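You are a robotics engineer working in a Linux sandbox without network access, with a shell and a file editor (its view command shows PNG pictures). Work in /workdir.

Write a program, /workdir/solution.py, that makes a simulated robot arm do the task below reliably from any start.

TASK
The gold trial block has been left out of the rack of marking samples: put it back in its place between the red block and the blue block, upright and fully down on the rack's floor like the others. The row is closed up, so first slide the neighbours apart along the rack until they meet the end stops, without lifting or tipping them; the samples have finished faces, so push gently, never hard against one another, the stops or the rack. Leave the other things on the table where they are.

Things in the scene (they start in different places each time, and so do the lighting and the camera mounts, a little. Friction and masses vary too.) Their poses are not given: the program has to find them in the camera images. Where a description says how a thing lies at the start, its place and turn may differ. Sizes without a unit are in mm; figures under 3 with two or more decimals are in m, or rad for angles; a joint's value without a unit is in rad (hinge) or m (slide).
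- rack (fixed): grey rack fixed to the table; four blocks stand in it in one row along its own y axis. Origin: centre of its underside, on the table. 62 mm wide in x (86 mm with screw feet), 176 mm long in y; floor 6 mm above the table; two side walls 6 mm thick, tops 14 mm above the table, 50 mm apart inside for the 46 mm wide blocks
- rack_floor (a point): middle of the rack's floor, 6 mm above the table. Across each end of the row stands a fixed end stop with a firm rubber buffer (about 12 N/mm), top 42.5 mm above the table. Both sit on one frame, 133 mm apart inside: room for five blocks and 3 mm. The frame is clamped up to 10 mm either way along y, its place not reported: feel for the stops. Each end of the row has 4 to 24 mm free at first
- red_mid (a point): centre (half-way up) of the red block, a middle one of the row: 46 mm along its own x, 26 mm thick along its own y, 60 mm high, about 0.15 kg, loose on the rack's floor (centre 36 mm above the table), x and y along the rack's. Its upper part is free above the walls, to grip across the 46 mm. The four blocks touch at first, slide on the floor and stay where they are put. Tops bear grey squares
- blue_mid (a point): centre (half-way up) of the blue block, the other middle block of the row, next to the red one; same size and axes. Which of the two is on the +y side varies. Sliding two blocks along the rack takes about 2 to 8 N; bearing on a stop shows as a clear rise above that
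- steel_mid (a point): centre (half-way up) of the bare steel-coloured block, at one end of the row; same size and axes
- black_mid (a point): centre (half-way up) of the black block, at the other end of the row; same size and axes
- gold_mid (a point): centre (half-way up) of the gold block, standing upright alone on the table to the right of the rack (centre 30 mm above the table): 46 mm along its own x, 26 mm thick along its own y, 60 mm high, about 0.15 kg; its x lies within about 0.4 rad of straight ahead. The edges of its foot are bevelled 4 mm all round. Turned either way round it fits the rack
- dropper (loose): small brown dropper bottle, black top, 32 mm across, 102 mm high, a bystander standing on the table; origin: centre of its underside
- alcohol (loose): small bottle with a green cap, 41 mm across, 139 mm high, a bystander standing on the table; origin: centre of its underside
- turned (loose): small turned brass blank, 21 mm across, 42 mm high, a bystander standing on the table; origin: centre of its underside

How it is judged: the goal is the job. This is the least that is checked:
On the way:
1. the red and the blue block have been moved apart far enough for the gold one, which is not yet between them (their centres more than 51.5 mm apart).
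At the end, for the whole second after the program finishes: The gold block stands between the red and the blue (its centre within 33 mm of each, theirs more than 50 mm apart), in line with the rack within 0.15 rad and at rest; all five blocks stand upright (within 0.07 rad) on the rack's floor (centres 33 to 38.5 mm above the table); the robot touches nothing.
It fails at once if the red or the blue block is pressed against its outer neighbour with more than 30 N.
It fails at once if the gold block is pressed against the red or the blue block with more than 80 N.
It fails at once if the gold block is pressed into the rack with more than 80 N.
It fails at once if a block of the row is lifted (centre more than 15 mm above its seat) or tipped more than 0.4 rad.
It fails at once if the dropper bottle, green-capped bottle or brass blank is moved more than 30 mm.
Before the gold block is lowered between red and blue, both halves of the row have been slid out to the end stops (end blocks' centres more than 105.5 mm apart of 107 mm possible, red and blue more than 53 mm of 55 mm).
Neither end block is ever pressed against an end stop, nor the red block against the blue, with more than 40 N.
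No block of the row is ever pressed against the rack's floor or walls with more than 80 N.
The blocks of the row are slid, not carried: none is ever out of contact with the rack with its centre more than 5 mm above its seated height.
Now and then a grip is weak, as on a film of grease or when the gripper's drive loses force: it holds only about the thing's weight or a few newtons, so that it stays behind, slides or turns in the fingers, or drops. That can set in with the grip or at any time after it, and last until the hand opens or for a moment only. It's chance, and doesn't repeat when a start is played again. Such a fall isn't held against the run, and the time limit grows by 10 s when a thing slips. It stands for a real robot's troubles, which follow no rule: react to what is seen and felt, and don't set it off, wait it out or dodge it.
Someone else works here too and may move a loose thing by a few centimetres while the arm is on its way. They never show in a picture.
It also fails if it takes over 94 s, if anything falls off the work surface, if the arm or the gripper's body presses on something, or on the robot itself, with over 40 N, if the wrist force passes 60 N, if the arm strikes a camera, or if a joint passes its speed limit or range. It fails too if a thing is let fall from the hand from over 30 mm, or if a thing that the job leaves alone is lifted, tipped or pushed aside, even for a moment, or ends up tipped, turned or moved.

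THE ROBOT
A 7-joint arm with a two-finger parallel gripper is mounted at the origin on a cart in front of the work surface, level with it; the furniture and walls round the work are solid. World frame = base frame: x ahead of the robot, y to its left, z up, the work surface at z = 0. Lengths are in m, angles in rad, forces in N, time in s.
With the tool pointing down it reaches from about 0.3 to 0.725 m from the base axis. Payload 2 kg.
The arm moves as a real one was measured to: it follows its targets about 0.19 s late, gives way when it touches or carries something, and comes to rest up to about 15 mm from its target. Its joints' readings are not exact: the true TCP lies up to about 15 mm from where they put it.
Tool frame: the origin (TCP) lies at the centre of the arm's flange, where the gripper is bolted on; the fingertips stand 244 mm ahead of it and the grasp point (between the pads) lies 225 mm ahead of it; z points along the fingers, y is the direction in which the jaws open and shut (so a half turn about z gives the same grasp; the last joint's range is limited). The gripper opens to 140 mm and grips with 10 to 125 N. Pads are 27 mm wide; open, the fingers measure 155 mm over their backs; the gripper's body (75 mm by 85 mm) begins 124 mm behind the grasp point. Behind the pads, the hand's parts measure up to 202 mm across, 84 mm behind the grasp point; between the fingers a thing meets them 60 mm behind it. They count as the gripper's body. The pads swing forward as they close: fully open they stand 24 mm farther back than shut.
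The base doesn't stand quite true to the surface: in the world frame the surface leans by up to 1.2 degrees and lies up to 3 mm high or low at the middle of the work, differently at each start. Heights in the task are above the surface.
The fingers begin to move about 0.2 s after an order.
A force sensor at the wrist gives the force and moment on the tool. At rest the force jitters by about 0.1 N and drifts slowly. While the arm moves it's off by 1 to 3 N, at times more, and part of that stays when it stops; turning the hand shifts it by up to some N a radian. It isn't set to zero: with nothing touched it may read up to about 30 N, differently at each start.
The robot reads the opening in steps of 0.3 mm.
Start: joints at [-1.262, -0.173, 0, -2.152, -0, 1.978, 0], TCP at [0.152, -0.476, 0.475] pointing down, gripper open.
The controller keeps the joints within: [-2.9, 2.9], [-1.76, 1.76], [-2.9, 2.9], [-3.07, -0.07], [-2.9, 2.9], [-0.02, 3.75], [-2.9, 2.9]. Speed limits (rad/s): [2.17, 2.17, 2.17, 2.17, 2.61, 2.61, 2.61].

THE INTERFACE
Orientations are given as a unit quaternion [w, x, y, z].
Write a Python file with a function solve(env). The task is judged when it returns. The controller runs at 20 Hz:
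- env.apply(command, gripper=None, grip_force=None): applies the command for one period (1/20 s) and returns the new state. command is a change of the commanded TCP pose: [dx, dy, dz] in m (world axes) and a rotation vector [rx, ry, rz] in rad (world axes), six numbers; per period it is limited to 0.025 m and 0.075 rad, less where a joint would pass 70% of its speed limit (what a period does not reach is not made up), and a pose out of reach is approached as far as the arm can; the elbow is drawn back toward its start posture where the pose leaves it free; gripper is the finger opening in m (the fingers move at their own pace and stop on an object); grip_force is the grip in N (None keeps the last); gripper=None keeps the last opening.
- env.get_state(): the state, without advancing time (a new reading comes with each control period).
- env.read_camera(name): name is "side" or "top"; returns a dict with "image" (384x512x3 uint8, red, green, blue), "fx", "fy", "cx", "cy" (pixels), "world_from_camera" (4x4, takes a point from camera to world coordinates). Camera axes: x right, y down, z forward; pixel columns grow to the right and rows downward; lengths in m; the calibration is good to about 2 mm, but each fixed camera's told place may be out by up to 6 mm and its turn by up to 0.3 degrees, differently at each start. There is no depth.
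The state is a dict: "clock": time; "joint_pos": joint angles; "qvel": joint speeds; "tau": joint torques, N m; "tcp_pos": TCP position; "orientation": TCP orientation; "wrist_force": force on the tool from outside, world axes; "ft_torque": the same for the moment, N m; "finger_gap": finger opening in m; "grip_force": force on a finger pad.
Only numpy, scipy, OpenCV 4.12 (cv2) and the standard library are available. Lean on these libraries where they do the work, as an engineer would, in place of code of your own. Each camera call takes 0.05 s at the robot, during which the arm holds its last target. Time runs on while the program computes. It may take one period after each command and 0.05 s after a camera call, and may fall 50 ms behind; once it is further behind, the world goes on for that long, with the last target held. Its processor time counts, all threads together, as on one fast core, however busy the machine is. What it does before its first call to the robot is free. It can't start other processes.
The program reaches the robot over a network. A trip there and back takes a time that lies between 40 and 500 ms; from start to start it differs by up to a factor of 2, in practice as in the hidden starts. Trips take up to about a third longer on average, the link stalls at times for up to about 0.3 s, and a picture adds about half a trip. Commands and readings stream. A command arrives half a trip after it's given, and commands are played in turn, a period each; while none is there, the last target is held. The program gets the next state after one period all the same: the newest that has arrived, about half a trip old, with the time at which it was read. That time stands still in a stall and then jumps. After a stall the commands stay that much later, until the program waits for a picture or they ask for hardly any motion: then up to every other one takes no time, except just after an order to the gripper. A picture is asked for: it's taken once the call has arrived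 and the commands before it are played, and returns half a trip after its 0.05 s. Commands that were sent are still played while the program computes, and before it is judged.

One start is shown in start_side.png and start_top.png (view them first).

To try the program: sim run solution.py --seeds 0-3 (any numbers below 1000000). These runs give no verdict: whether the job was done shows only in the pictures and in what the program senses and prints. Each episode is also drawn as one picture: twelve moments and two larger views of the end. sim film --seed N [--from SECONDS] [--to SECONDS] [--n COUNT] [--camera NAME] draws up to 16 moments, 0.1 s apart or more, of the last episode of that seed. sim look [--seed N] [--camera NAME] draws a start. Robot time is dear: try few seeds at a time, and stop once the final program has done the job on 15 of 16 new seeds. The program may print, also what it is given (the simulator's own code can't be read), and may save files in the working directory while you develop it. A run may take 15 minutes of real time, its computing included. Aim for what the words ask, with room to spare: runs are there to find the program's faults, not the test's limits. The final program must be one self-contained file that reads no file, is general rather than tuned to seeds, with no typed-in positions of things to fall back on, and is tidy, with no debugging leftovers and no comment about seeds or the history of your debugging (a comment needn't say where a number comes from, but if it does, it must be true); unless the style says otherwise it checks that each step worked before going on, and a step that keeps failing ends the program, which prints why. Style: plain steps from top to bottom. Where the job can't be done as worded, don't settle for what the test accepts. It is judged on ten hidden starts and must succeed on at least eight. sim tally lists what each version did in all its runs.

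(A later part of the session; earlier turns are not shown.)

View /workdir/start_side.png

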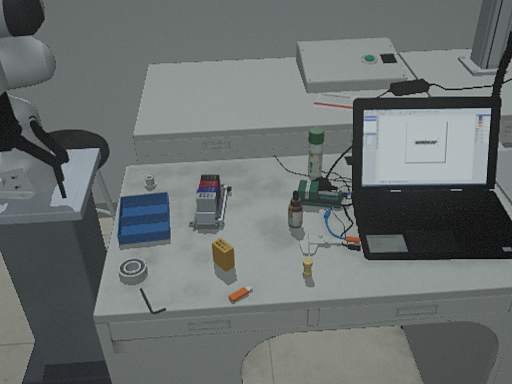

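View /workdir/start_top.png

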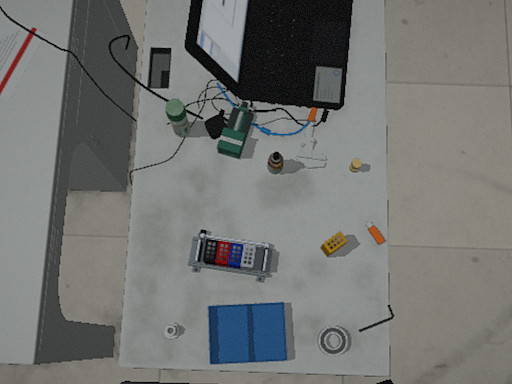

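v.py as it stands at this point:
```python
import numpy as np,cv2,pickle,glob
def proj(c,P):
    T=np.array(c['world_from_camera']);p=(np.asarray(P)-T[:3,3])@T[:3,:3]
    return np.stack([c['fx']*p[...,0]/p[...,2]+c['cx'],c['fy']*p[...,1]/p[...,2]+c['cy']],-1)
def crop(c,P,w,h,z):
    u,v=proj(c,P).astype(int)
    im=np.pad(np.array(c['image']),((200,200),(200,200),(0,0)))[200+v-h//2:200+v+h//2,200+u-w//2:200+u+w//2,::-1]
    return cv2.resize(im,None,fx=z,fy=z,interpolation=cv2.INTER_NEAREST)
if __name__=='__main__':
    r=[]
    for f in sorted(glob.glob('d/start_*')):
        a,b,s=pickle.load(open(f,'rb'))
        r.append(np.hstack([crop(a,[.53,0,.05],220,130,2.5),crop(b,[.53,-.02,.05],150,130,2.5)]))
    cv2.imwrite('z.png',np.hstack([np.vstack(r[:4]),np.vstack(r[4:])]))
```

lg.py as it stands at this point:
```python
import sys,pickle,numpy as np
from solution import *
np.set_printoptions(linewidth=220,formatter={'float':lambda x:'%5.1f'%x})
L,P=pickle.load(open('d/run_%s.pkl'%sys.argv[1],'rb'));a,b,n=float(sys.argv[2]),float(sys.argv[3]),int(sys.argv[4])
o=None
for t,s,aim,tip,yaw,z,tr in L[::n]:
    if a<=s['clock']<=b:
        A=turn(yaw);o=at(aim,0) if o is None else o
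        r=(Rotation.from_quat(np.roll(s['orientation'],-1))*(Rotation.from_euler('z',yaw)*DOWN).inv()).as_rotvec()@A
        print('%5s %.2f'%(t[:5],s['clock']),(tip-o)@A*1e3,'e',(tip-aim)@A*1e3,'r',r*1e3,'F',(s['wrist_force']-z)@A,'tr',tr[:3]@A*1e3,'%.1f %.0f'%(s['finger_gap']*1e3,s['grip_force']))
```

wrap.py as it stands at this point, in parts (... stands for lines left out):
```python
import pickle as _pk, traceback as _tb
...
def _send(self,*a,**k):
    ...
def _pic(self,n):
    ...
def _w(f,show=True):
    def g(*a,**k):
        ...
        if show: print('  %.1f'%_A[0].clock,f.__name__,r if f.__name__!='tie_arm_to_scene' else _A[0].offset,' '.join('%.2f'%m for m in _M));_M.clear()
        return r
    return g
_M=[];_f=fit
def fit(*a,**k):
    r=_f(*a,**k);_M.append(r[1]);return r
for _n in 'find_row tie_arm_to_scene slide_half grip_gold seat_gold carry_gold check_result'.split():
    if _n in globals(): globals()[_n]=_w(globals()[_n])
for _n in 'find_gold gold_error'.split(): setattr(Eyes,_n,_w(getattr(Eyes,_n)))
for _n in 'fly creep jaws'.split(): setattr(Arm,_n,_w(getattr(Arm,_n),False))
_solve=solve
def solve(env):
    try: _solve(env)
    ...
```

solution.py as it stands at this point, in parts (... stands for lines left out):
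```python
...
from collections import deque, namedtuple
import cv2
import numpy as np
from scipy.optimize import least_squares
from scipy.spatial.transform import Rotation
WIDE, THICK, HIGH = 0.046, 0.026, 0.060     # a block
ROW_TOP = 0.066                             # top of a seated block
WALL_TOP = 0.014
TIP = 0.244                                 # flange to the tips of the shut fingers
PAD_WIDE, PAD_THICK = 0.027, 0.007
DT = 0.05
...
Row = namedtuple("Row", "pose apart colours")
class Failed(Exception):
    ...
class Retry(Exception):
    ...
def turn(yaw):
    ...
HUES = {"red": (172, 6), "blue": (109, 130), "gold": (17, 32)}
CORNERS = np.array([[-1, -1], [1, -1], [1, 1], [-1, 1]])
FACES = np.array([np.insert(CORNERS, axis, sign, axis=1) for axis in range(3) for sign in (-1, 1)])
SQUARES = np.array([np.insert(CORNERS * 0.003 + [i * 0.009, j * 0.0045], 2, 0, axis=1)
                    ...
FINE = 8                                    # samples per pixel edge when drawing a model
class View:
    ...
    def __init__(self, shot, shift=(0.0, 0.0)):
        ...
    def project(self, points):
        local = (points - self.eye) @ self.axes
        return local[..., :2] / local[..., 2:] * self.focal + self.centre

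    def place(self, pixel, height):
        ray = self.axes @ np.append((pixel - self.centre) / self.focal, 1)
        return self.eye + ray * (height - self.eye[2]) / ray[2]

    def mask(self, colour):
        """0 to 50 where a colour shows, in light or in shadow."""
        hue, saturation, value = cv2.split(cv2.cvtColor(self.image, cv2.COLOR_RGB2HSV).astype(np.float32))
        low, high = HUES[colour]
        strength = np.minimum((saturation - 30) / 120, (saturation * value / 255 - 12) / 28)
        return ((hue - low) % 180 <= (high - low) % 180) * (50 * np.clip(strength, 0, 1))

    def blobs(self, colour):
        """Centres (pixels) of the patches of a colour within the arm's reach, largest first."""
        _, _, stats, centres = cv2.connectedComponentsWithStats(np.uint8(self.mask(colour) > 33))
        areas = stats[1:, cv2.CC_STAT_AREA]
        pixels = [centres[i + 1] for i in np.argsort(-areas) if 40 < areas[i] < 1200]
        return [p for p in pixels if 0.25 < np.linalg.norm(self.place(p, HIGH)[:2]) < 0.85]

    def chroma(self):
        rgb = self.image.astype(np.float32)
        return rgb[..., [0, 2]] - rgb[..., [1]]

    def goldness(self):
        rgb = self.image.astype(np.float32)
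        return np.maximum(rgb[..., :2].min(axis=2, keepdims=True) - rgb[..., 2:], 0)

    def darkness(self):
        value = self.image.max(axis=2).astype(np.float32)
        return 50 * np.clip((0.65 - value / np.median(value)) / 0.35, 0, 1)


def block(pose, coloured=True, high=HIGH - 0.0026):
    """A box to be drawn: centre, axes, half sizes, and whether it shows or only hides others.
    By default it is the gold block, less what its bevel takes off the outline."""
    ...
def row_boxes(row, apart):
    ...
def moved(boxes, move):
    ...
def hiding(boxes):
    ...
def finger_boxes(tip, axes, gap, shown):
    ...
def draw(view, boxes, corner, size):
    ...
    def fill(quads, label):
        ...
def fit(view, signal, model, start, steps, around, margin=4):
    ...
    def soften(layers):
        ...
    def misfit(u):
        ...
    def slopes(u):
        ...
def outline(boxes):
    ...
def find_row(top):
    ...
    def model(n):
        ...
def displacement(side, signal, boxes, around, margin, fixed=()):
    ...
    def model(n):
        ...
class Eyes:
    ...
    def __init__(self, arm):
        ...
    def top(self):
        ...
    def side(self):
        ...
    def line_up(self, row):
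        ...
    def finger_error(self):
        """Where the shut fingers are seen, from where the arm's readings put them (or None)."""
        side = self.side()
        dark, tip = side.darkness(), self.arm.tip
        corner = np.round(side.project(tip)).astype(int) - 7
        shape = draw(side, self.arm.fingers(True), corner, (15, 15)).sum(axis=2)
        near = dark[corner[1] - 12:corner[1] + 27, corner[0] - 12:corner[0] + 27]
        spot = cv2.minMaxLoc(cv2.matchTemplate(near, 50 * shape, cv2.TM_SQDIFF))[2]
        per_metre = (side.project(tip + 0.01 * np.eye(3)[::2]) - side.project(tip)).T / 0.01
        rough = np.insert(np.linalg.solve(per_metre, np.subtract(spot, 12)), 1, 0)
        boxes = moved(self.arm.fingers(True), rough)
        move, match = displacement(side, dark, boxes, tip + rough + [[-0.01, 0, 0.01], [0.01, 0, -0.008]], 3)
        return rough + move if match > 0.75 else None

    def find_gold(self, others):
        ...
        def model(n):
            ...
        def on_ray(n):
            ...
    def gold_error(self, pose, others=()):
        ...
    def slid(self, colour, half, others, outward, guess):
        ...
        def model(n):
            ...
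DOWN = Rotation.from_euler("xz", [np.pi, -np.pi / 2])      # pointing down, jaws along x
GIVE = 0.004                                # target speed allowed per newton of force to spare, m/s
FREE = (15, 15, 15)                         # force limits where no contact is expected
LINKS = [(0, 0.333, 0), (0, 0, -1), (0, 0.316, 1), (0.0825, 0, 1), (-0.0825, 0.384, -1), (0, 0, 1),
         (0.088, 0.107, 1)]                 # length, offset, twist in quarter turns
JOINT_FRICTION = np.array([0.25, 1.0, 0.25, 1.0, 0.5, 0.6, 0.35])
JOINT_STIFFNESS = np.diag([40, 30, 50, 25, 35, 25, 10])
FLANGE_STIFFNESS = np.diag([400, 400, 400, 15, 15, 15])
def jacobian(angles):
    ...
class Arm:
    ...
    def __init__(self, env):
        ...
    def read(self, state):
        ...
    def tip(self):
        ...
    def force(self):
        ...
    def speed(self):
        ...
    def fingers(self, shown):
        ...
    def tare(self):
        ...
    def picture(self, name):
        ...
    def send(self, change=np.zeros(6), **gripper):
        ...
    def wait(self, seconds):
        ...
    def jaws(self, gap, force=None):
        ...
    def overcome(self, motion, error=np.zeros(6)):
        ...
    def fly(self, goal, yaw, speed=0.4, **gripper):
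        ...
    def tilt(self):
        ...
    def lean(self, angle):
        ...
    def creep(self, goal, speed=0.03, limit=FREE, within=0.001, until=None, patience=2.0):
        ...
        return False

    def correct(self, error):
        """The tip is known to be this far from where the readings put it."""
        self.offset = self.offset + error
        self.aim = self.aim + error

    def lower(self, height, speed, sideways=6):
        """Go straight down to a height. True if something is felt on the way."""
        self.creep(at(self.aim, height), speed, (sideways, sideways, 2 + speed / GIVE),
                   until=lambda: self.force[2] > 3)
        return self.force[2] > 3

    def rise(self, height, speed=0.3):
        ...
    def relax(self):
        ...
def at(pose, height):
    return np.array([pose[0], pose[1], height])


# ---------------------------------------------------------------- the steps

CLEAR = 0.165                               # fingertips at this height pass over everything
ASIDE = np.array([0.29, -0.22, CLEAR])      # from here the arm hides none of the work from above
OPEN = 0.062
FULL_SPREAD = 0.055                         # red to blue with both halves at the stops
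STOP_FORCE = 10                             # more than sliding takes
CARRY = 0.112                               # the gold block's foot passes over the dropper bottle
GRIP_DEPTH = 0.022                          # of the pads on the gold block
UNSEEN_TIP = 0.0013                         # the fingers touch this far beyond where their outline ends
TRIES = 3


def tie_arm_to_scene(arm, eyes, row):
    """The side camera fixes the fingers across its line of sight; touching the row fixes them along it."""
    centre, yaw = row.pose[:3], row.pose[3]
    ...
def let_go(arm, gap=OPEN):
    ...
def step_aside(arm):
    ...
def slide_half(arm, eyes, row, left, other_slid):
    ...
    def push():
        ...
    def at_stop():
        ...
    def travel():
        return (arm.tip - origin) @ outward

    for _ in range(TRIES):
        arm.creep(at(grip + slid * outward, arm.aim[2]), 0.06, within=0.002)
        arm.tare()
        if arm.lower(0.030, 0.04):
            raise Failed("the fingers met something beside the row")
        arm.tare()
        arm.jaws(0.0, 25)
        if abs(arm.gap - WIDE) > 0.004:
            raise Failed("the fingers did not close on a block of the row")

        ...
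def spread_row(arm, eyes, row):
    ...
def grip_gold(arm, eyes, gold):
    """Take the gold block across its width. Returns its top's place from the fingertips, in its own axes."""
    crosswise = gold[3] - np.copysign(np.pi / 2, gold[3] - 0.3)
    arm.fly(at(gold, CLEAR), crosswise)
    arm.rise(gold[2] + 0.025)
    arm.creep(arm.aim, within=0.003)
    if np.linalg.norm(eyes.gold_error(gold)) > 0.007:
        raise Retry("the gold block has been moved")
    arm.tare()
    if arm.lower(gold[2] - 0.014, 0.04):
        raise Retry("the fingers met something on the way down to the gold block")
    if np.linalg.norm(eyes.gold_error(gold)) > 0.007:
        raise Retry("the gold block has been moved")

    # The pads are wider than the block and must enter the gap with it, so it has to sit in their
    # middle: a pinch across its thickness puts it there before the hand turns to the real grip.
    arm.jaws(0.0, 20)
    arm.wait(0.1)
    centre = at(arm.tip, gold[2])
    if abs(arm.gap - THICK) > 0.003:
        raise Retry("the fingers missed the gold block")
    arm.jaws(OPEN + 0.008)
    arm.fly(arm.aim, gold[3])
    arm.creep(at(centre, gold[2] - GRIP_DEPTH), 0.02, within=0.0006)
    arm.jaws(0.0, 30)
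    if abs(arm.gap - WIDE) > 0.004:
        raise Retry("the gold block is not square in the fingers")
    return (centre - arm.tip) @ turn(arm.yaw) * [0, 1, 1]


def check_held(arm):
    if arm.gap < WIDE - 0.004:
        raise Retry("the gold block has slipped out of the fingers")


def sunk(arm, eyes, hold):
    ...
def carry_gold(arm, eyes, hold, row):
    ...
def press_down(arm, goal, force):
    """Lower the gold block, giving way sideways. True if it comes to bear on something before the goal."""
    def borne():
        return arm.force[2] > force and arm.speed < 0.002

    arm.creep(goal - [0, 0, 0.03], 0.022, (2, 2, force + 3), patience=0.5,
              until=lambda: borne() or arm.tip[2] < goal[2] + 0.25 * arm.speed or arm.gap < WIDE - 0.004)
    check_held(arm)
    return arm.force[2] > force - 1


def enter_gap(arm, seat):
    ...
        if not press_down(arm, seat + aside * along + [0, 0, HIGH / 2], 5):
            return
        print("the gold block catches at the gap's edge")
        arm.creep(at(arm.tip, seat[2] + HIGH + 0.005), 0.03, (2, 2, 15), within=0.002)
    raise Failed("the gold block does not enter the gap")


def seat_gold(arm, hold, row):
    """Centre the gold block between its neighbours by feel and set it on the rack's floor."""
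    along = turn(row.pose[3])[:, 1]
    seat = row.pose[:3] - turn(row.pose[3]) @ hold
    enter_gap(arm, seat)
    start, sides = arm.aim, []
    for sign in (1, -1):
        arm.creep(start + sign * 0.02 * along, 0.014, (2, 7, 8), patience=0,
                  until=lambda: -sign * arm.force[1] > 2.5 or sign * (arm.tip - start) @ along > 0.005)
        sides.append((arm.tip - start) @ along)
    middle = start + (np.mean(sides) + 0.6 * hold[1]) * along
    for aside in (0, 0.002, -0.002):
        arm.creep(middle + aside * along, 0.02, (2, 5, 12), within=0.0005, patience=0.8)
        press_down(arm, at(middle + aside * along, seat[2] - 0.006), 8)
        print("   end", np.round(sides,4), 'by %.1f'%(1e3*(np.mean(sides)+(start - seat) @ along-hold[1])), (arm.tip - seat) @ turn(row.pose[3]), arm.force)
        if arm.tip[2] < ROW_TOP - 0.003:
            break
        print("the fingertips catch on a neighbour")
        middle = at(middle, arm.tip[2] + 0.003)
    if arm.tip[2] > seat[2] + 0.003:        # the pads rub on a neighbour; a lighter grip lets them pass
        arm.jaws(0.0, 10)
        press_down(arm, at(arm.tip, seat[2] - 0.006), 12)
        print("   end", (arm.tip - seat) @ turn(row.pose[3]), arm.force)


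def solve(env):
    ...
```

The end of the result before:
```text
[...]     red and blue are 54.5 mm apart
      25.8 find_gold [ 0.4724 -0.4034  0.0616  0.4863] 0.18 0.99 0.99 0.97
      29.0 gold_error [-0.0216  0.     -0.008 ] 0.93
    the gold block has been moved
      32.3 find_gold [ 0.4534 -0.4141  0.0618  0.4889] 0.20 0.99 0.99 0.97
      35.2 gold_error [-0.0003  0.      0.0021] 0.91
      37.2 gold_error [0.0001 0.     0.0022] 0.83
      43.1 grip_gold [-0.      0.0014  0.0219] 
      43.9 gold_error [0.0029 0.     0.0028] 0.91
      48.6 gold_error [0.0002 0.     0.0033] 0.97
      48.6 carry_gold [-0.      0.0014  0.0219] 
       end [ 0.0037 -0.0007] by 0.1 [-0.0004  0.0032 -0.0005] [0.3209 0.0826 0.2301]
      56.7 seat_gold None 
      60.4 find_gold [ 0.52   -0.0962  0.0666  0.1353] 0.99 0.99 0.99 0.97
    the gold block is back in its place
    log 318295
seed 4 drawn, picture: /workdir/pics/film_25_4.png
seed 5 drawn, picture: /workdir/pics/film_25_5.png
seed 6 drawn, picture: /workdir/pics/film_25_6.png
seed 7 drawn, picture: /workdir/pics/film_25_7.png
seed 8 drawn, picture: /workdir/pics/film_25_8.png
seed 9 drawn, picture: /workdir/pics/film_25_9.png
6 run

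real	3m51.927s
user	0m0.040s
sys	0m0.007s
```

```bash
cd /workdir; python3 - <<'E'
from v import *
r=[];r2=[]
for tag,t in (('310695',38.0),('347937',62.9),('329654',40.6),('318295',43.9),('314615',39.4)):
    L,P=pickle.load(open('d/run_%s.pkl'%tag,'rb'))
    n,_,c,tip,yaw=min(P,key=lambda p:abs(p[1]-t));r.append(crop(c,tip-[0,0,.0],40,60,8))
    n,_,c,tip,yaw=min([p for p in P if p[1]<10],key=lambda p:p[3][2]);r2.append(crop(c,tip,40,50,8))
cv2.imwrite('z.png',np.vstack([np.hstack(r),np.hstack(r2)]))
E
python3 lg.py 314615 32.7 34.2 2; python3 lg.py 314615 36.5 39.4 3;python3 lg.py 314615 45.5 52.5 4
```

View /workdir/z.png

```text
 jaws 32.88 [  1.0  -0.4  41.5] e [  1.0  -0.4  -1.0] r [ -0.1  -2.5   0.1] F [ -0.1  -0.1   0.4] tr [ -0.9  -0.1  -0.0] 61.9 0
 jaws 32.98 [  1.1  -0.4  41.5] e [  1.1  -0.4  -1.0] r [ -0.2  -2.7   0.1] F [  0.0  -0.2   0.2] tr [ -0.9  -0.1  -0.0] 61.9 0
 jaws 33.08 [  1.2  -0.5  41.5] e [  1.2  -0.5  -1.0] r [ -0.4  -3.0   0.1] F [ -0.0  -0.1   0.2] tr [ -0.9  -0.1  -0.0] 55.9 0
 jaws 33.17 [  1.3  -0.6  41.4] e [  1.3  -0.6  -1.0] r [ -0.7  -3.5   0.1] F [  0.1   0.0  -0.1] tr [ -0.9  -0.1  -0.0] 31.3 0
 jaws 33.27 [  1.2  -0.8  41.6] e [  1.2  -0.8  -0.8] r [ -1.8  -3.4  -0.1] F [ -0.0  -0.4   0.1] tr [ -0.9  -0.1  -0.0] 25.0 21
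grip_ 33.38 [  1.2  -0.9  41.6] e [  1.2  -0.9  -0.8] r [ -2.2  -3.8  -0.3] F [ -0.0  -0.3   0.3] tr [ -0.9  -0.1  -0.0] 25.0 21
grip_ 33.47 [  1.2  -0.9  41.6] e [  1.2  -0.9  -0.9] r [ -2.4  -4.2  -0.5] F [ -0.2  -0.4   0.4] tr [ -0.9  -0.1  -0.0] 25.0 21
 jaws 33.58 [  1.2  -0.9  41.6] e [  1.2  -0.9  -0.9] r [ -2.7  -4.7  -0.8] F [ -0.2  -0.5   0.8] tr [ -0.9  -0.1  -0.0] 25.0 21
 jaws 33.67 [  1.2  -0.9  41.6] e [  1.2  -0.9  -0.9] r [ -2.9  -5.1  -1.0] F [ -0.3  -0.1   0.8] tr [ -0.9  -0.1  -0.0] 25.0 21
 jaws 33.77 [  1.2  -0.9  41.6] e [  1.2  -0.9  -0.9] r [ -3.1  -5.5  -1.2] F [ -0.1  -0.1   0.4] tr [ -0.9  -0.1  -0.0] 29.1 0
 jaws 33.88 [  1.5  -1.0  41.5] e [  1.5  -1.0  -0.9] r [ -3.5  -6.1  -0.8] F [ -0.1   0.2   0.5] tr [ -0.9  -0.1  -0.0] 53.4 0
 jaws 33.98 [  1.9  -1.3  41.5] e [  1.9  -1.3  -0.9] r [ -3.7  -6.6  -0.4] F [ -0.1  -0.1   0.2] tr [ -0.9  -0.1  -0.0] 69.8 0
 jaws 34.08 [  2.1  -1.4  41.5] e [  2.1  -1.4  -0.9] r [ -4.0  -7.0  -0.1] F [ -0.2  -0.1   0.3] tr [ -0.9  -0.1  -0.0] 70.2 0
  fly 34.17 [  2.2  -1.5  41.5] e [  2.2  -1.5  -1.0] r [ -4.2  -7.3  -0.2] F [  0.1  -0.2   0.6] tr [ -0.9  -0.1  -0.0] 70.2 0
creep 36.62 [  1.5  -1.9  41.7] e [  1.5  -1.9   0.2] r [ -9.8   4.0   5.8] F [  1.0  -1.4   0.3] tr [ -0.1   0.1   0.0] 70.2 0
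creep 36.77 [  1.9  -1.2  41.6] e [  1.6  -1.6   3.1] r [ -9.0   3.6   3.8] F [  1.0  -1.2   0.5] tr [ -0.3   0.2   0.1] 70.2 0
creep 36.92 [  2.0   0.4  40.4] e [  1.4  -0.4   4.6] r [ -5.2   3.7   4.4] F [  1.3  -0.7   0.3] tr [ -0.6   0.0  -0.1] 70.2 0
creep 37.08 [  1.0   2.1  37.7] e [  0.3   1.1   2.9] r [  0.5   5.7   4.1] F [  2.2  -2.1   0.5] tr [ -0.6  -0.3  -0.3] 70.2 0
creep 37.23 [  0.3   3.3  35.1] e [ -0.4   2.3   0.5] r [  5.7   7.2   3.4] F [  1.8  -1.2   0.1] tr [ -0.4  -0.7  -0.1] 70.2 0
creep 37.38 [  0.7   3.5  33.9] e [ -0.1   2.5  -0.6] r [  7.9   5.6   2.8] F [  1.6  -1.0  -0.1] tr [ -0.3  -1.1   0.1] 70.2 0
creep 37.52 [  1.3   3.5  33.8] e [  0.6   2.5  -0.6] r [  8.7   3.2   2.4] F [  1.1  -1.0   0.1] tr [ -0.4  -1.4   0.2] 70.2 0
creep 37.67 [  1.3   2.8  33.9] e [  0.5   1.8  -0.6] r [  6.8   3.5   2.8] F [  1.6  -1.1   0.4] tr [ -0.6  -1.6   0.2] 70.2 0
creep 37.83 [  1.0   2.1  33.8] e [  0.2   1.1  -0.6] r [  3.5   5.1   2.8] F [  1.6  -1.0  -0.0] tr [ -0.5  -1.6   0.3] 70.2 0
creep 37.98 [  0.9   1.7  33.7] e [  0.1   0.7  -0.8] r [  1.6   5.6   1.8] F [  1.6  -1.1   0.0] tr [ -0.5  -1.6   0.4] 70.2 0
 jaws 38.12 [  0.9   1.5  33.5] e [  0.2   0.4  -0.9] r [  1.3   5.2   1.2] F [  1.6  -0.8  -0.1] tr [ -0.5  -1.6   0.4] 70.2 0
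 jaws 38.27 [  1.0   1.3  33.4] e [  0.2   0.3  -1.0] r [  1.7   4.4   1.0] F [  1.5  -1.0   0.3] tr [ -0.5  -1.6   0.4] 70.2 0
 jaws 38.42 [  1.2   0.8  33.8] e [  0.4  -0.2  -0.6] r [  0.7   3.2   1.0] F [  1.8  -1.4   0.4] tr [ -0.5  -1.6   0.4] 44.6 31
 jaws 38.58 [  1.1   1.2  34.3] e [  0.3   0.2  -0.1] r [  1.1   2.4   0.9] F [  1.8  -1.2  -1.0] tr [ -0.5  -1.6   0.4] 44.6 31
  fly 38.73 [  0.8   1.4  34.0] e [  0.0   0.4  -0.5] r [  1.3   2.9   0.9] F [  1.5  -0.9   0.5] tr [ -0.5  -1.6   0.4] 45.2 16
  fly 38.88 [  1.0   1.5  34.2] e [  0.2   0.4  -0.3] r [  0.6   3.0   1.5] F [  1.0  -0.8  -1.4] tr [ -0.5  -1.6   0.4] 45.5 15
carry 39.02 [  2.9   1.7  37.2] e [  2.1   0.7  -9.2] r [ -0.2   3.1   3.2] F [  2.1  -0.9  -1.0] tr [  0.0   0.0   0.0] 45.5 15
carry 39.17 [  4.6   2.0  41.6] e [  3.9   1.0  -4.8] r [ -0.8   2.1   4.1] F [  2.0  -0.8   0.2] tr [  0.0   0.0   0.0] 45.5 15
creep 45.57 [ -0.4   0.7 106.7] e [ -0.4   0.7  -0.0] r [  3.1   5.2   0.4] F [ -0.1  -0.1  -0.0] tr [  1.0  -1.9   2.7] 45.5 15
creep 45.77 [  0.1   0.5 106.6] e [  0.1   0.5   4.3] r [  2.4   3.6   0.3] F [  0.3   0.3  -0.1] tr [  1.0  -2.0   2.8] 45.5 15
creep 45.97 [ -0.0   0.4 104.0] e [ -0.0   0.4   6.1] r [  1.8   1.5  -0.0] F [ -0.1   0.3   0.4] tr [  1.0  -2.0   2.3] 45.5 15
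creep 46.17 [ -0.3   0.4  99.1] e [ -0.3   0.4   5.6] r [  1.6   1.3  -0.0] F [  0.2   0.6   0.3] tr [  1.1  -2.0   2.2] 45.5 15
creep 46.37 [ -0.4   0.5  94.1] e [ -0.4   0.5   5.0] r [  1.7   1.7  -0.1] F [ -0.0   0.2   0.4] tr [  1.2  -2.1   2.2] 45.5 15
creep 46.57 [ -0.3   0.5  89.6] e [ -0.3   0.5   4.9] r [  1.7   1.6  -0.2] F [  0.7   0.4  -0.1] tr [  1.2  -2.2   2.3] 45.5 15
creep 46.77 [ -0.2   0.4  85.4] e [ -0.2   0.4   5.1] r [  1.5   1.2  -0.3] F [  0.5   0.2   0.1] tr [  1.2  -2.3   2.3] 45.5 15
creep 46.97 [ -0.2   0.4  81.0] e [ -0.2   0.4   5.1] r [  1.3   0.9  -0.4] F [ -0.1  -0.3  -0.4] tr [  1.3  -2.3   2.2] 45.5 15
creep 47.17 [ -0.2   0.4  76.6] e [ -0.2  -1.0   2.9] r [  1.2   0.8  -0.4] F [ -0.4   0.5   0.5] tr [  1.3  -2.4   2.1] 45.5 15
creep 47.37 [ -0.4   0.9  72.9] e [ -0.4  -3.3  -0.8] r [  1.0   1.5  -0.0] F [  0.5  -0.4   0.5] tr [  1.3  -2.3   2.7] 45.5 15
creep 47.57 [ -0.2   3.7  72.5] e [ -0.2  -3.3  -1.2] r [  0.9   1.7   0.7] F [  0.5   0.0  -0.2] tr [  1.4  -2.2   3.1] 45.5 15
creep 47.77 [  0.1   6.5  72.5] e [  0.1  -0.5  -1.2] r [  0.1   1.7   0.9] F [  0.4  -0.1   0.0] tr [  1.4  -2.1   3.2] 45.2 13
creep 48.15 [  0.1   5.2  72.7] e [  0.1   1.0  -1.0] r [ -0.8   1.4  -2.5] F [  0.1   0.5   0.1] tr [  1.3  -2.1   3.4] 45.2 15
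creep 48.35 [ -0.0   3.9  72.7] e [ -0.0   2.5  -1.0] r [ -1.1   1.4  -4.3] F [  0.1   0.5  -0.2] tr [  1.4  -2.0   3.5] 45.2 15
creep 48.55 [ -0.1   3.6  72.8] e [ -0.1   5.0  -0.9] r [ -1.2   1.3  -2.4] F [ -0.1   1.7   0.2] tr [  1.4  -2.5   3.7] 43.9 38
creep 48.75 [ -0.1   3.3  72.8] e [ -0.1   5.8  -0.9] r [ -1.3   1.3  -0.7] F [ -0.1   3.5   0.6] tr [  1.4  -3.4   3.8] 43.9 38
creep 48.95 [ -0.1   3.1  72.8] e [ -0.1   1.6  -0.9] r [ -0.9   1.2  -0.3] F [ -0.4   4.0   0.7] tr [  1.4  -4.3   4.0] 43.9 38
creep 49.15 [ -0.1   3.3  72.8] e [ -0.1  -0.4  -0.9] r [ -0.9   1.2   0.1] F [ -0.4   2.6  -0.3] tr [  1.4  -4.4   4.1] 43.9 38
creep 49.35 [ -0.0   3.4  72.8] e [ -0.0  -0.6  -0.9] r [ -0.9   1.2   0.3] F [  0.1   1.9  -0.1] tr [  1.4  -4.1   4.2] 43.9 38
creep 49.55 [ -0.0   3.5  72.8] e [ -0.0  -0.6  -0.9] r [ -0.9   1.2   0.4] F [ -0.1   1.6  -0.1] tr [  1.4  -3.9   4.4] 43.9 38
creep 49.75 [ -0.0   3.5  72.9] e [ -0.0  -0.6  -0.8] r [ -0.9   1.1   0.5] F [  0.1   1.6  -0.2] tr [  1.4  -3.8   4.5] 43.9 38
creep 49.95 [  0.1   3.6  73.1] e [  0.1  -0.6   1.6] r [ -1.0   0.8   0.5] F [  0.1   1.4  -0.0] tr [  1.4  -3.7   4.6] 43.9 38
creep 50.15 [  0.1   3.6  73.0] e [  0.1  -0.6   5.9] r [ -1.2   0.4   0.7] F [  0.2   1.0   0.6] tr [  1.4  -3.6   4.4] 43.9 38
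creep 50.35 [  0.1   3.7  70.9] e [  0.1  -0.4   8.2] r [ -1.5  -2.0   0.9] F [  0.5   1.5   0.6] tr [  1.3  -3.5   3.5] 43.9 38
creep 50.55 [ -0.2   3.8  65.8] e [ -0.2  -0.3   7.5] r [ -1.4  -2.1   1.0] F [  0.4   2.2   1.1] tr [  1.4  -3.5   3.1] 43.9 38
creep 50.75 [  0.1   3.9  61.0] e [  0.1  -0.2   7.1] r [ -1.2  -1.9   1.2] F [ -0.4   1.7   1.2] tr [  1.4  -3.5   2.8] 43.9 38
creep 50.95 [  0.1   4.0  57.8] e [  0.1  -0.1   8.3] r [ -1.2  -1.6   1.4] F [ -0.4   1.4   2.6] tr [  1.4  -3.5   2.3] 43.9 38
creep 51.15 [  0.1   4.1  54.9] e [  0.1  -0.1   9.8] r [ -1.3  -2.3   1.5] F [ -0.6   1.2   3.8] tr [  1.3  -3.5   1.3] 43.9 38
creep 51.35 [  0.1   4.1  54.7] e [  0.1  -0.1  13.2] r [ -1.4  -2.4   1.5] F [ -2.2   1.7   9.0] tr [  1.3  -3.5   1.0] 43.9 39
 jaws 51.55 [  0.1   4.1  54.7] e [  0.1  -0.1  13.7] r [ -1.5  -2.5   1.5] F [ -3.1   1.7  11.3] tr [  1.3  -3.4   1.0] 43.9 39
 jaws 51.75 [  0.1   4.0  54.7] e [  0.1  -0.1  13.7] r [ -1.6  -2.6   1.5] F [ -2.8   1.8  11.5] tr [  1.3  -3.4   1.0] 43.9 39
 jaws 51.95 [  0.1   4.0  54.7] e [  0.1  -0.1  13.7] r [ -1.6  -2.5   1.6] F [ -2.8   1.9  11.3] tr [  1.3  -3.4   1.0] 43.9 39
creep 52.15 [  0.1   4.0  54.7] e [  0.7  -0.1  16.6] r [ -1.7  -2.6   1.6] F [ -3.0   2.1  11.8] tr [  1.3  -3.4   1.0] 43.9 39
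      52.35 [  0.1   4.0  54.6] e [ -0.0  -0.0  -0.0] r [ -1.7  -2.6   1.5] F [ -3.9   2.0  14.7] tr [  0.0   0.0   0.0] 43.9 39
```

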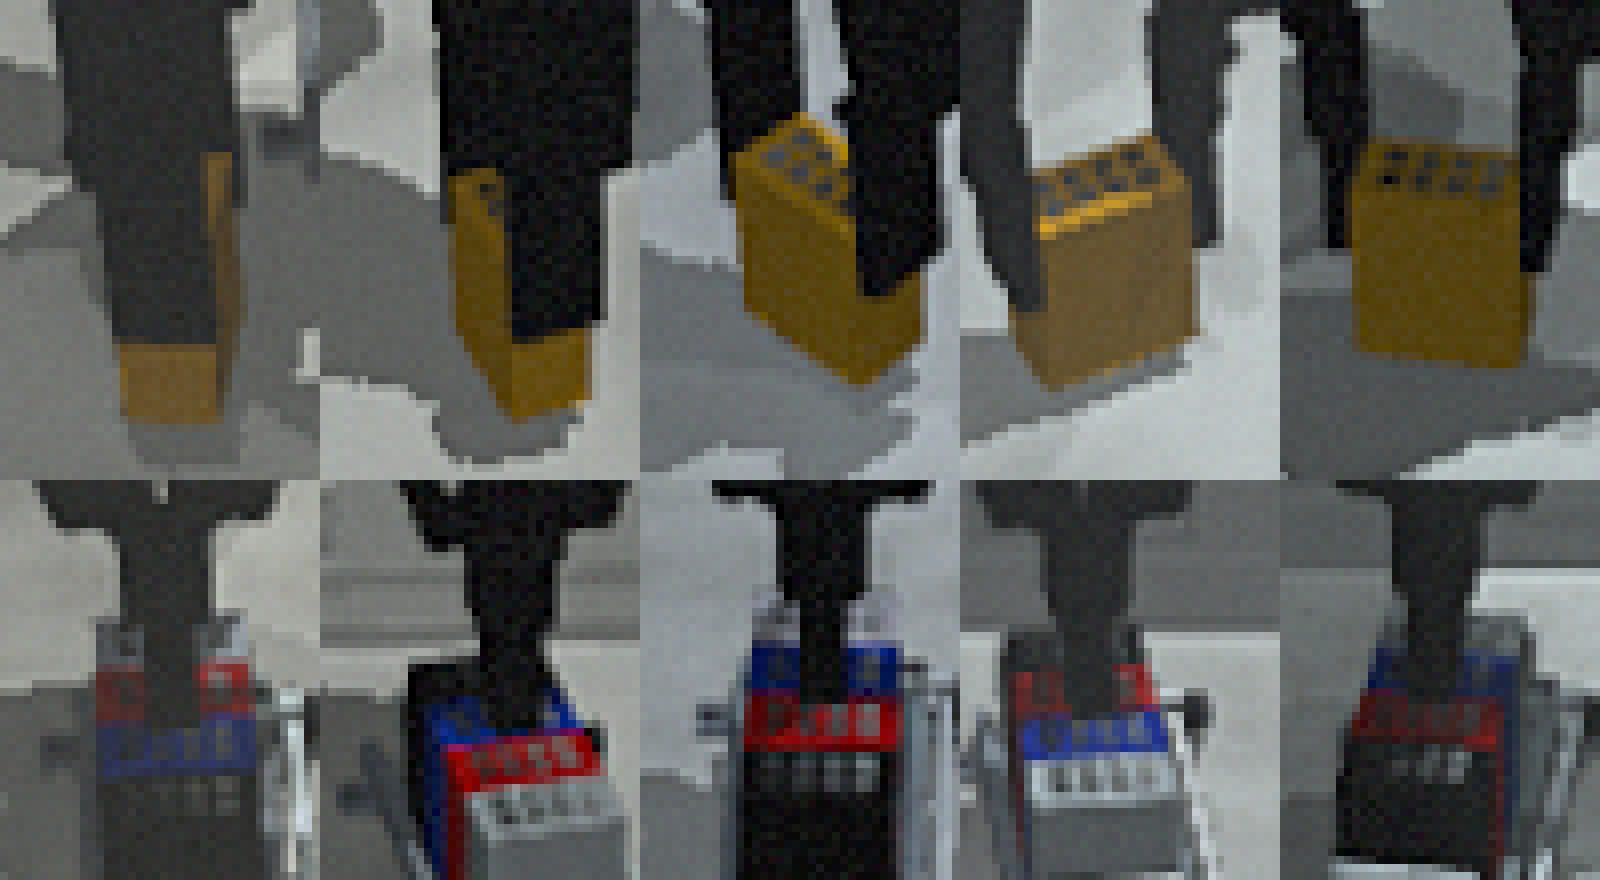

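```bash
cd /workdir; python3 - <<'E'
from v import *
r=[]
for f in sorted(glob.glob('d/run_*')):
    L,P=pickle.load(open(f,'rb'))
    for cam in ('side','top'):
        Q=[p for p in P if p[0]==cam];lo=[int(np.percentile(np.array(p[2]['image']).max(2),2)) for p in Q]
        print(f[6:12],cam,lo,[int(np.median(np.array(p[2]['image']).max(2))) for p in Q][::3])
        if cam=='side' and f[6:12] in('310695','318295','314615'): r.append(np.vstack([np.array(Q[i][2]['image'])[...,::-1] for i in (3,9)]))
cv2.imwrite('z.png',np.hstack(r))
E
```

View /workdir/z.png

```text
300385 side [16, 17, 17, 17, 17, 17, 17, 17, 17, 17, 17, 17, 18, 16, 18, 18, 18, 17, 17, 16] [85, 91, 91, 91, 92, 91, 90]
300385 top [17, 17, 17, 17] [121, 122]
302899 side [14, 15, 16, 15, 15, 15, 16, 16, 16, 16, 16, 16, 16, 16, 14, 17, 17, 16, 16, 16, 14] [88, 93, 93, 94, 95, 96, 97]
302899 top [14, 15, 15, 15] [120, 120]
307253 side [17, 19, 19, 19, 19, 19, 19, 19, 19, 19, 19, 19, 19, 19, 19, 19, 18, 19, 18, 19, 19, 20, 20, 19, 20, 19, 18] [109, 116, 116, 117, 117, 118, 115, 120, 120]
307253 top [17, 17, 17, 17, 17] [131, 131]
310695 side [33, 37, 37, 37, 37, 37, 37, 37, 37, 37, 37, 37, 37, 38, 38, 38, 38, 35, 38, 39, 38, 37, 37, 35] [107, 114, 114, 114, 114, 116, 118, 114]
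310695 top [15, 15, 15, 15] [124, 123]
314615 side [26, 37, 37, 37, 37, 37, 37, 37, 37, 37, 37, 37, 37, 37, 37, 37, 26, 33, 33, 32, 37, 37, 37, 26] [93, 98, 98, 99, 99, 99, 102, 98]
314615 top [13, 14, 14, 14] [107, 107]
318295 side [33, 36, 37, 37, 37, 37, 37, 37, 37, 37, 37, 37, 37, 35, 39, 35, 38, 39, 39, 38, 36, 35] [98, 102, 102, 102, 103, 102, 107, 101]
318295 top [15, 15, 15, 15, 15] [126, 126]
326470 side [17, 18, 18, 18, 18, 18, 18, 19, 19, 19, 19, 19, 19, 19, 19, 19, 19, 17, 19, 19, 20, 20, 18, 18, 18, 17, 19, 19, 17, 19, 18, 19, 19, 17] [97, 102, 102, 103, 103, 104, 105, 107, 102, 101, 101, 101]
326470 top [18, 18, 18, 18, 18, 18, 18] [129, 128, 128]
329654 side [14, 15, 15, 15, 15, 15, 15, 15, 15, 15, 16, 15, 15, 15, 15, 15, 16, 14, 16, 15, 16, 16, 15, 15, 14] [102, 108, 108, 109, 109, 110, 112, 114, 106]
329654 top [22, 22, 22, 22] [108, 107]
343657 side [25, 29, 29, 29, 29, 29, 29, 29, 29, 29, 29, 29, 29, 29, 27, 30, 30, 30, 30, 30, 29, 29, 27] [88, 92, 92, 93, 93, 94, 96, 92]
343657 top [15, 15, 15, 15] [126, 125]
347937 side [17, 18, 18, 18, 18, 18, 18, 19, 19, 19, 19, 19, 19, 19, 19, 19, 19, 19, 18, 19, 19, 20, 18, 19, 19, 18] [117, 121, 122, 122, 123, 123, 122, 125, 122]
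347937 top [16, 16, 16, 16, 16] [122, 122]
```

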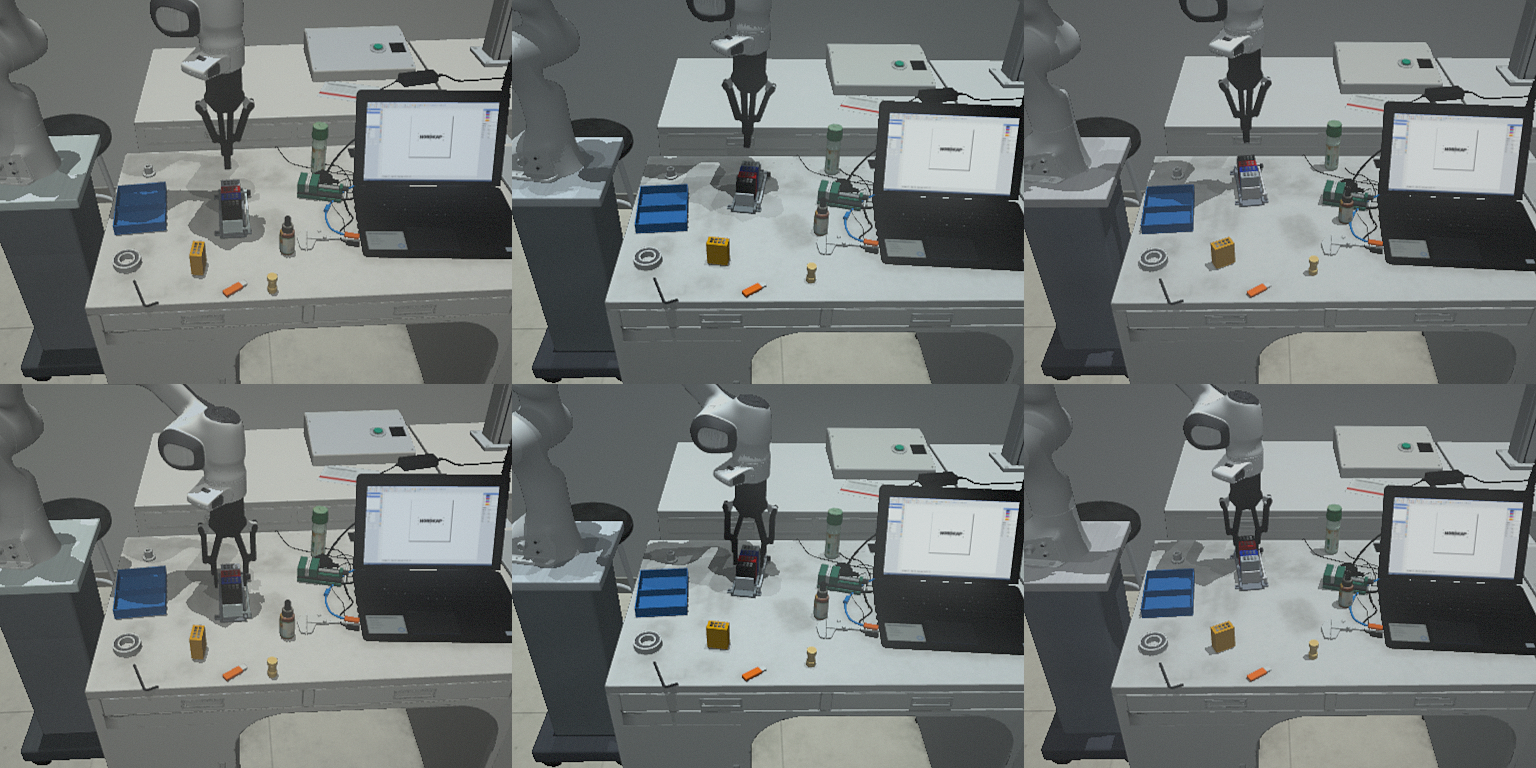

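```bash
cd /workdir; python3 - <<'E'
s=open('solution.py').read()
def rep(a,b):
    global s
    assert a in s,a
    s=s.replace(a,b)
rep('''    def darkness(self):
        value = self.image.max(axis=2).astype(np.float32)
        return 50 * np.clip((0.65 - value / np.median(value)) / 0.35, 0, 1)''','''    def darkness(self, window):
        """0 to 50 where the picture is as black as the fingers in the window, which glare can turn grey."""
        value = self.image.mean(axis=2)
        black, grey = np.percentile(value[window], [3, 45])
        span = np.clip(grey - black, 10, 65)
        return np.float32(50 * np.clip((0.8 - (value - black) / span) / 0.55, 0, 1))''')
rep("dark, tip = side.darkness(), self.arm.tip","tip = self.arm.tip")
rep("        near = dark[corner[1] - 12:corner[1] + 27, corner[0] - 12:corner[0] + 27]\n","        near = np.s_[corner[1] - 12:corner[1] + 27, corner[0] - 12:corner[0] + 27]\n        dark = side.darkness(near)\n")
rep("matchTemplate(near,","matchTemplate(dark[near],")
rep("def mask(self, colour):","def mask(self, colour, slack=3):")
rep("low, high = HUES[colour]\n","low, high = HUES[colour][0] - slack, HUES[colour][1] + slack\n")
rep("self.mask(colour) > 33","self.mask(colour, 0) > 31")
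rep('''        self.creep(at(self.aim, height), speed, (sideways, sideways, 2 + speed / GIVE),
                   until=lambda: self.force[2] > 3)
        return self.force[2] > 3''','''        self.creep(at(self.aim, height), speed, (6, 6, 3 + speed / GIVE),
                   until=lambda: self.force[2] > (3 if self.speed < 0.003 else 7))
        return self.force[2] > 3 and self.tip[2] > height + 0.002''')
rep("def lower(self, height, speed, sideways=6):","def lower(self, height, speed):")
rep('''            raise Failed("the fingers met something beside the row")
''','''            print("the fingers met something beside the row")
            arm.rise(ROW_TOP + 0.015)
            continue
''')
rep('''        if abs(arm.gap - WIDE) > 0.004:
            raise Failed("the fingers did not close on a block of the row")
''','''        if abs(arm.gap - WIDE) > 0.005:
            print("the fingers did not close on a block of the row")
            arm.jaws(OPEN)
            continue
''')
s=s.replace("arm.gap < WIDE - 0.004","arm.gap < EMPTY").replace("abs(arm.gap - WIDE) > 0.004","abs(arm.gap - WIDE) > 0.005")
rep("OPEN = 0.062\n","OPEN = 0.062\nEMPTY = WIDE - 0.007                        # fingers this close hold no block\n")
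rep("UNSEEN_TIP = 0.0013","UNSEEN_TIP = 0.0018")
rep('''    def borne():
        return arm.force[2] > force and arm.speed < 0.002

    arm.creep(goal - [0, 0, 0.03], 0.022, (2, 2, force + 3), patience=0.5,
              until=lambda: borne() or arm.tip[2] < goal[2] + 0.25 * arm.speed or arm.gap < EMPTY)''','''    def over():
        borne = arm.force[2] > force and arm.speed < 0.002
        return borne or arm.tip[2] < goal[2] + 0.25 * arm.speed or arm.gap < EMPTY

    arm.creep(goal - [0, 0, 0.03], 0.022, (2, 2, force + 3), until=over, patience=0.8)''')
a=s.index("def seat_gold");b=s.index("def solve")
s=s[:a]+'''def feel_middle(arm):
    """Touch both neighbours with the gold block. Returns the tip's place midway."""
    along = turn(arm.yaw)[:, 1]
    start, sides = arm.aim + along * ((arm.tip - arm.aim) @ along), []
    for sign in (1, -1):
        arm.creep(start + sign * 0.02 * along, 0.014, (2, 7, 8), patience=0,
                  until=lambda: -sign * arm.force[1] > 2.5 or sign * (arm.tip - start) @ along > 0.005)
        sides.append((arm.tip - start) @ along)
        if abs(sides[-1]) > 0.005:
            print("the gold block turns in the fingers")
            return start
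    return start + np.mean(sides) * along


def seat_gold(arm, hold, row):
    """Centre the gold block and the pads between the neighbours and set it on the rack's floor."""
    along = turn(row.pose[3])[:, 1]
    seat = row.pose[:3] - turn(row.pose[3]) @ hold
    enter_gap(arm, seat)
    middle = feel_middle(arm) + 0.6 * hold[1] * along
    for aside in (0, 0.002, -0.002):
        arm.creep(middle + aside * along, 0.02, (2, 5, 12), within=0.0005, patience=0.8)
        press_down(arm, at(middle + aside * along, seat[2] - 0.012), 8)
        if arm.tip[2] < max(ROW_TOP - 0.003, seat[2] + 0.003):
            break
        print("the fingertips catch on a neighbour")
        middle = at(middle, arm.tip[2] + 0.003)
    else:
        raise Failed("the fingers do not pass the gold block's neighbours")
    if arm.tip[2] > seat[2] + 0.003:        # the pads rub on a neighbour; a lighter grip lets them pass
        arm.jaws(0.0, 10)
        press_down(arm, at(arm.tip, seat[2] - 0.008), 12)


'''+s[b:]
rep('''    else:
        raise Failed("the fingers do not pass the gold block's neighbours")
''','')
open('solution.py','w').write(s)
E
cat >> wrap.py <<'E'
_fm=feel_middle;_sg=seat_gold;_S=[]
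def feel_middle(arm):
    r=_fm(arm);print('   middle',(r-_S[0])@turn(arm.yaw));return r
def seat_gold(arm,hold,row):
    _S[:]=[row.pose[:3]-turn(row.pose[3])@hold];_sg(arm,hold,row);print('   end',(arm.tip-_S[0])@turn(arm.yaw),arm.force,'grip %.0f'%arm.state['grip_force'])
E
sed -i 's/ seat_gold carry_gold//' wrap.py
cat solution.py wrap.py > dbg.py; time sim run dbg.py --seeds 10-17 | grep -v -e find_row -e drawn
```

```text
seed 10: ran (61.73 s, 1.95 s of it while the program computed)
  peaks (forces smoothed over 0.04 s; joint_speed as a share of its limit): {'wrist_N': 11.92, 'joint_speed': 0.51}
  printed:
      9.5 tie_arm_to_scene [-0.0044  0.0104 -0.003 ] 0.93 1.00 1.00 1.00 1.00 1.00 1.00
      17.0 slide_half 0.014784632598773497 0.87 0.90
      24.1 slide_half 0.016802749335448973 0.78 0.76
    red and blue are 54.6 mm apart
      27.3 find_gold [ 0.4198 -0.4279  0.061  -0.0552] 0.98 0.98 0.98 0.94
      31.0 gold_error [-0.0006  0.      0.002 ] 0.78
      32.6 gold_error [inf inf inf] 0.53
    the gold block has been moved
      36.1 find_gold [ 0.4198 -0.4279  0.061  -0.0565] 0.98 0.98 0.98 0.94
      39.0 gold_error [-0.0005  0.      0.002 ] 0.79
      40.6 gold_error [inf inf inf] 0.54
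    the gold block has been moved
      44.0 find_gold [ 0.4198 -0.4278  0.061  -0.0559] 0.98 0.98 0.98 0.94
      46.9 gold_error [-0.0005  0.      0.002 ] 0.79
      48.5 gold_error [inf inf inf] 0.54
    the gold block has been moved
      51.9 find_gold [ 0.4199 -0.4278  0.061  -0.0571] 0.98 0.98 0.98 0.94
      54.8 gold_error [-0.0005  0.      0.002 ] 0.81
      56.7 gold_error [inf inf inf] 0.54
    the gold block has been moved
      60.0 find_gold [ 0.4198 -0.4279  0.061  -0.0558] 0.98 0.98 0.98 0.94
    stopped: the gold block is still not in its place
    log 333615
seed 11: ran (56.79 s, 0.96 s of it while the program computed)
  peaks (forces smoothed over 0.04 s; joint_speed as a share of its limit): {'wrist_N': 12.32, 'joint_speed': 0.48}
  printed:
      9.1 tie_arm_to_scene [-0.012   0.008   0.0029] 0.84 1.00 0.98 0.98 0.99 0.99 0.99
      17.4 slide_half 0.02431623363346021 0.92 0.91 0.92
      23.7 slide_half 0.006955919806891927 0.93
    red and blue are 54.3 mm apart
      26.7 find_gold [ 0.4597 -0.3433  0.0593  1.4088] 0.98 0.98 0.98 0.94
      29.5 gold_error [0.0012 0.     0.0021] 0.95
      31.2 gold_error [0.0011 0.     0.0021] 0.95
      36.7 grip_gold [0.     0.0016 0.0212] 
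      37.6 gold_error [0.0027 0.     0.0028] 0.90
      41.9 gold_error [0.0004 0.     0.0032] 0.95
       middle [0.     0.001  0.0364]
       end [ 0.0003  0.0025 -0.0013] [-2.7116  0.7245  8.6554] grip 32
      55.1 find_gold [ 0.5138 -0.1947  0.0662 -0.2272] 0.99 0.99 0.55 0.96
    the gold block is back in its place
    log 292948
seed 12: ran (66.64 s, 0.99 s of it while the program computed)
  peaks (forces smoothed over 0.04 s; joint_speed as a share of its limit): {'wrist_N': 11.89, 'joint_speed': 0.44}
  printed:
      9.3 tie_arm_to_scene [-0.0054  0.0116 -0.0008] 0.96 0.99 1.00 0.99 0.99 0.99 0.99
      16.3 slide_half 0.01011371568592083 0.92 0.93
    the grip on the row slipped
    the grip on the row slipped
      33.1 slide_half 0.019198873831061038 0.94 0.85 0.86 0.91 0.89
    red and blue are 54.7 mm apart
      36.3 find_gold [ 0.564  -0.3351  0.0609  0.1674] 0.98 0.98 0.98 0.94
      40.3 gold_error [0.0008 0.     0.0021] 0.93
      42.0 gold_error [0.0007 0.     0.002 ] 0.81
      47.9 grip_gold [-0.     -0.0004  0.0226] 
      48.7 gold_error [0.0032 0.     0.0033] 0.94
      52.5 gold_error [0.0012 0.     0.0026] 0.97
       middle [-0.      0.0013  0.0309]
       end [ 0.0016  0.0008 -0.0017] [-2.1851 -0.0589 10.1602] grip 32
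      65.0 find_gold [ 0.5833 -0.1356  0.0666 -0.1645] 0.99 0.99 0.62 0.97
    the gold block is back in its place
    log 289056
seed 13: ran (59.32 s, 0.91 s of it while the program computed)
  peaks (forces smoothed over 0.04 s; joint_speed as a share of its limit): {'wrist_N': 12.01, 'joint_speed': 0.44}; upsets: ['gold was moved 32 mm at 1.3 s']
  printed:
      9.5 tie_arm_to_scene [-0.0009  0.0113 -0.0021] 0.94 0.95 0.99 0.99 0.98 0.98 0.98
      18.2 slide_half 0.02869015019164865 0.95 0.89 0.91
      25.3 slide_half 0.006791460548216459 0.82
    red and blue are 54.1 mm apart
      28.4 find_gold [ 0.3667 -0.375   0.0615 -1.4328] 0.99 0.99 0.99 0.86
      31.2 gold_error [-0.0012  0.      0.0008] 0.97
      32.9 gold_error [-0.0012  0.      0.0008] 0.97
      39.6 grip_gold [-0.     -0.0011  0.0216] 
      40.6 gold_error [0.0004 0.     0.0032] 0.93
      45.7 gold_error [ 0.0002  0.     -0.0011] 0.98
    the gold block turns in the fingers
       middle [0.     0.0006 0.0298]
       end [ 0.0011  0.001  -0.007 ] [-1.7846  1.9    10.1121] grip 42
      57.7 find_gold [ 0.553  -0.0724  0.0656 -0.122 ] 0.99 0.99 0.39 0.94
    the gold block is back in its place
    log 341764
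seed 14: ran (56.68 s, 0.91 s of it while the program computed)
  peaks (forces smoothed over 0.04 s; joint_speed as a share of its limit): {'wrist_N': 12.25, 'joint_speed': 0.55}
  printed:
      9.2 tie_arm_to_scene [-0.0067  0.0155  0.0002] 0.95 1.00 0.98 0.99 0.99 0.99 0.99
      16.4 slide_half 0.013285528176358759 0.68 0.79
      23.8 slide_half 0.018800336385644333 0.86 0.85
    red and blue are 54.5 mm apart
      26.9 find_gold [ 0.6041 -0.342   0.0604  1.1659] 0.97 0.97 0.97 0.96
      30.1 gold_error [0.0004 0.     0.0009] 0.97
      31.8 gold_error [0.0004 0.     0.001 ] 0.98
      37.5 grip_gold [-0.     -0.0004  0.0222] 
      38.5 gold_error [0.0014 0.     0.0025] 0.93
      42.2 gold_error [0.0003 0.     0.0038] 0.98
       middle [ 0.     -0.0011  0.0287]
       end [ 0.0001 -0.0021 -0.0016] [-2.0632  1.2511  9.8987] grip 32
      55.1 find_gold [ 0.5406 -0.1933  0.0668  0.217 ] 0.99 0.99 0.99 0.96
    the gold block is back in its place
    log 289827
seed 15: ran (77.38 s, 1.07 s of it while the program computed)
  peaks (forces smoothed over 0.04 s; joint_speed as a share of its limit): {'wrist_N': 13.12, 'joint_speed': 0.52}
  printed:
      9.4 tie_arm_to_scene [-0.005   0.0138  0.0008] 0.94 0.98 0.97 0.96 0.97 1.00 0.97
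      16.9 slide_half 0.008850998186799455 0.91 0.90
      24.6 slide_half 0.022295395013355448 0.86 0.92 0.88
    red and blue are 53.4 mm apart
      37.1 slide_half 0.0014932789088633377 0.93
      43.6 slide_half 0.0031039517251714214 0.91
    red and blue are 54.7 mm apart
      46.8 find_gold [ 0.5441 -0.3851  0.0572  0.4645] 0.22 0.98 0.98 0.95
      49.8 gold_error [0.0001 0.     0.0024] 0.95
      51.5 gold_error [0.0006 0.     0.0025] 0.90
      57.2 grip_gold [-0.      0.0001  0.022 ] 
      58.1 gold_error [0.0017 0.     0.0024] 0.96
      62.4 gold_error [0.0004 0.     0.0013] 0.96
       middle [0.     0.0022 0.0287]
       end [ 0.0011  0.0021 -0.0008] [-2.2385 -0.2541  9.2541] grip 32
      75.7 find_gold [ 0.5646 -0.1836  0.0663 -0.2256] 0.99 0.99 0.61 0.91
    the gold block is back in its place
    log 301122
seed 16: ran (56.37 s, 0.88 s of it while the program computed)
  peaks (forces smoothed over 0.04 s; joint_speed as a share of its limit): {'wrist_N': 12.37, 'joint_speed': 0.44}; upsets: ['gold was moved 20 mm at 1.3 s']
  printed:
      9.0 tie_arm_to_scene [-0.0058  0.0069 -0.004 ] 0.95 0.98 0.98 0.97 0.98 0.95 0.97
      16.9 slide_half 0.019135413459152185 0.86 0.93 0.93
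      23.3 slide_half 0.013102010470831532 0.87 0.83
    red and blue are 54.7 mm apart
      26.4 find_gold [ 0.4438 -0.4247  0.0623 -1.0016] 0.99 0.99 0.99 0.94
      29.3 gold_error [0.001  0.     0.0005] 0.97
      31.0 gold_error [0.001  0.     0.0005] 0.97
      37.0 grip_gold [ 0.     -0.0005  0.0223] 
      38.0 gold_error [ 0.0028  0.     -0.0011] 0.88
      42.0 gold_error [ 0.001   0.     -0.0009] 0.96
       middle [-0.      0.0028  0.0287]
       end [0.0008 0.0025 0.0007] [-1.2488  1.3646  9.4815] grip 32
      54.7 find_gold [ 0.5452 -0.2754  0.0666  0.1015] 0.50 0.98 0.98 0.96
    the gold block is back in its place
    log 304028
seed 17: ran (57.55 s, 0.99 s of it while the program computed)
  peaks (forces smoothed over 0.04 s; joint_speed as a share of its limit): {'wrist_N': 13.17, 'joint_speed': 0.42}
  printed:
      9.4 tie_arm_to_scene [-0.0105  0.0116 -0.0035] 0.94 0.96 0.98 0.97 0.98 0.99 0.97
      16.4 slide_half 0.01348036636298551 0.90 0.93
      22.9 slide_half 0.017694565032781936 0.87 0.86 0.85
    red and blue are 55.0 mm apart
      25.9 find_gold [ 0.4087 -0.466   0.0535 -0.9709] 0.99 0.99 0.99 0.96
      29.0 gold_error [0.0008 0.     0.0011] 0.96
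      31.0 gold_error [0.001  0.     0.0006] 0.92
      36.7 grip_gold [ 0.     -0.0006  0.0225] 
      37.6 gold_error [0.0037 0.     0.0013] 0.80
      43.1 gold_error [-0.0001  0.      0.0015] 0.98
       middle [0.     0.0056 0.0287]
       end [ 0.0011  0.0049 -0.0017] [-3.2155  0.538  11.7687] grip 33
      55.9 find_gold [ 0.4575 -0.0921  0.0678 -0.0816] 0.99 0.99 0.37 0.95
    the gold block is back in its place
    log 317155
8 run

real	5m8.300s
user	0m0.050s
sys	0m0.006s
```

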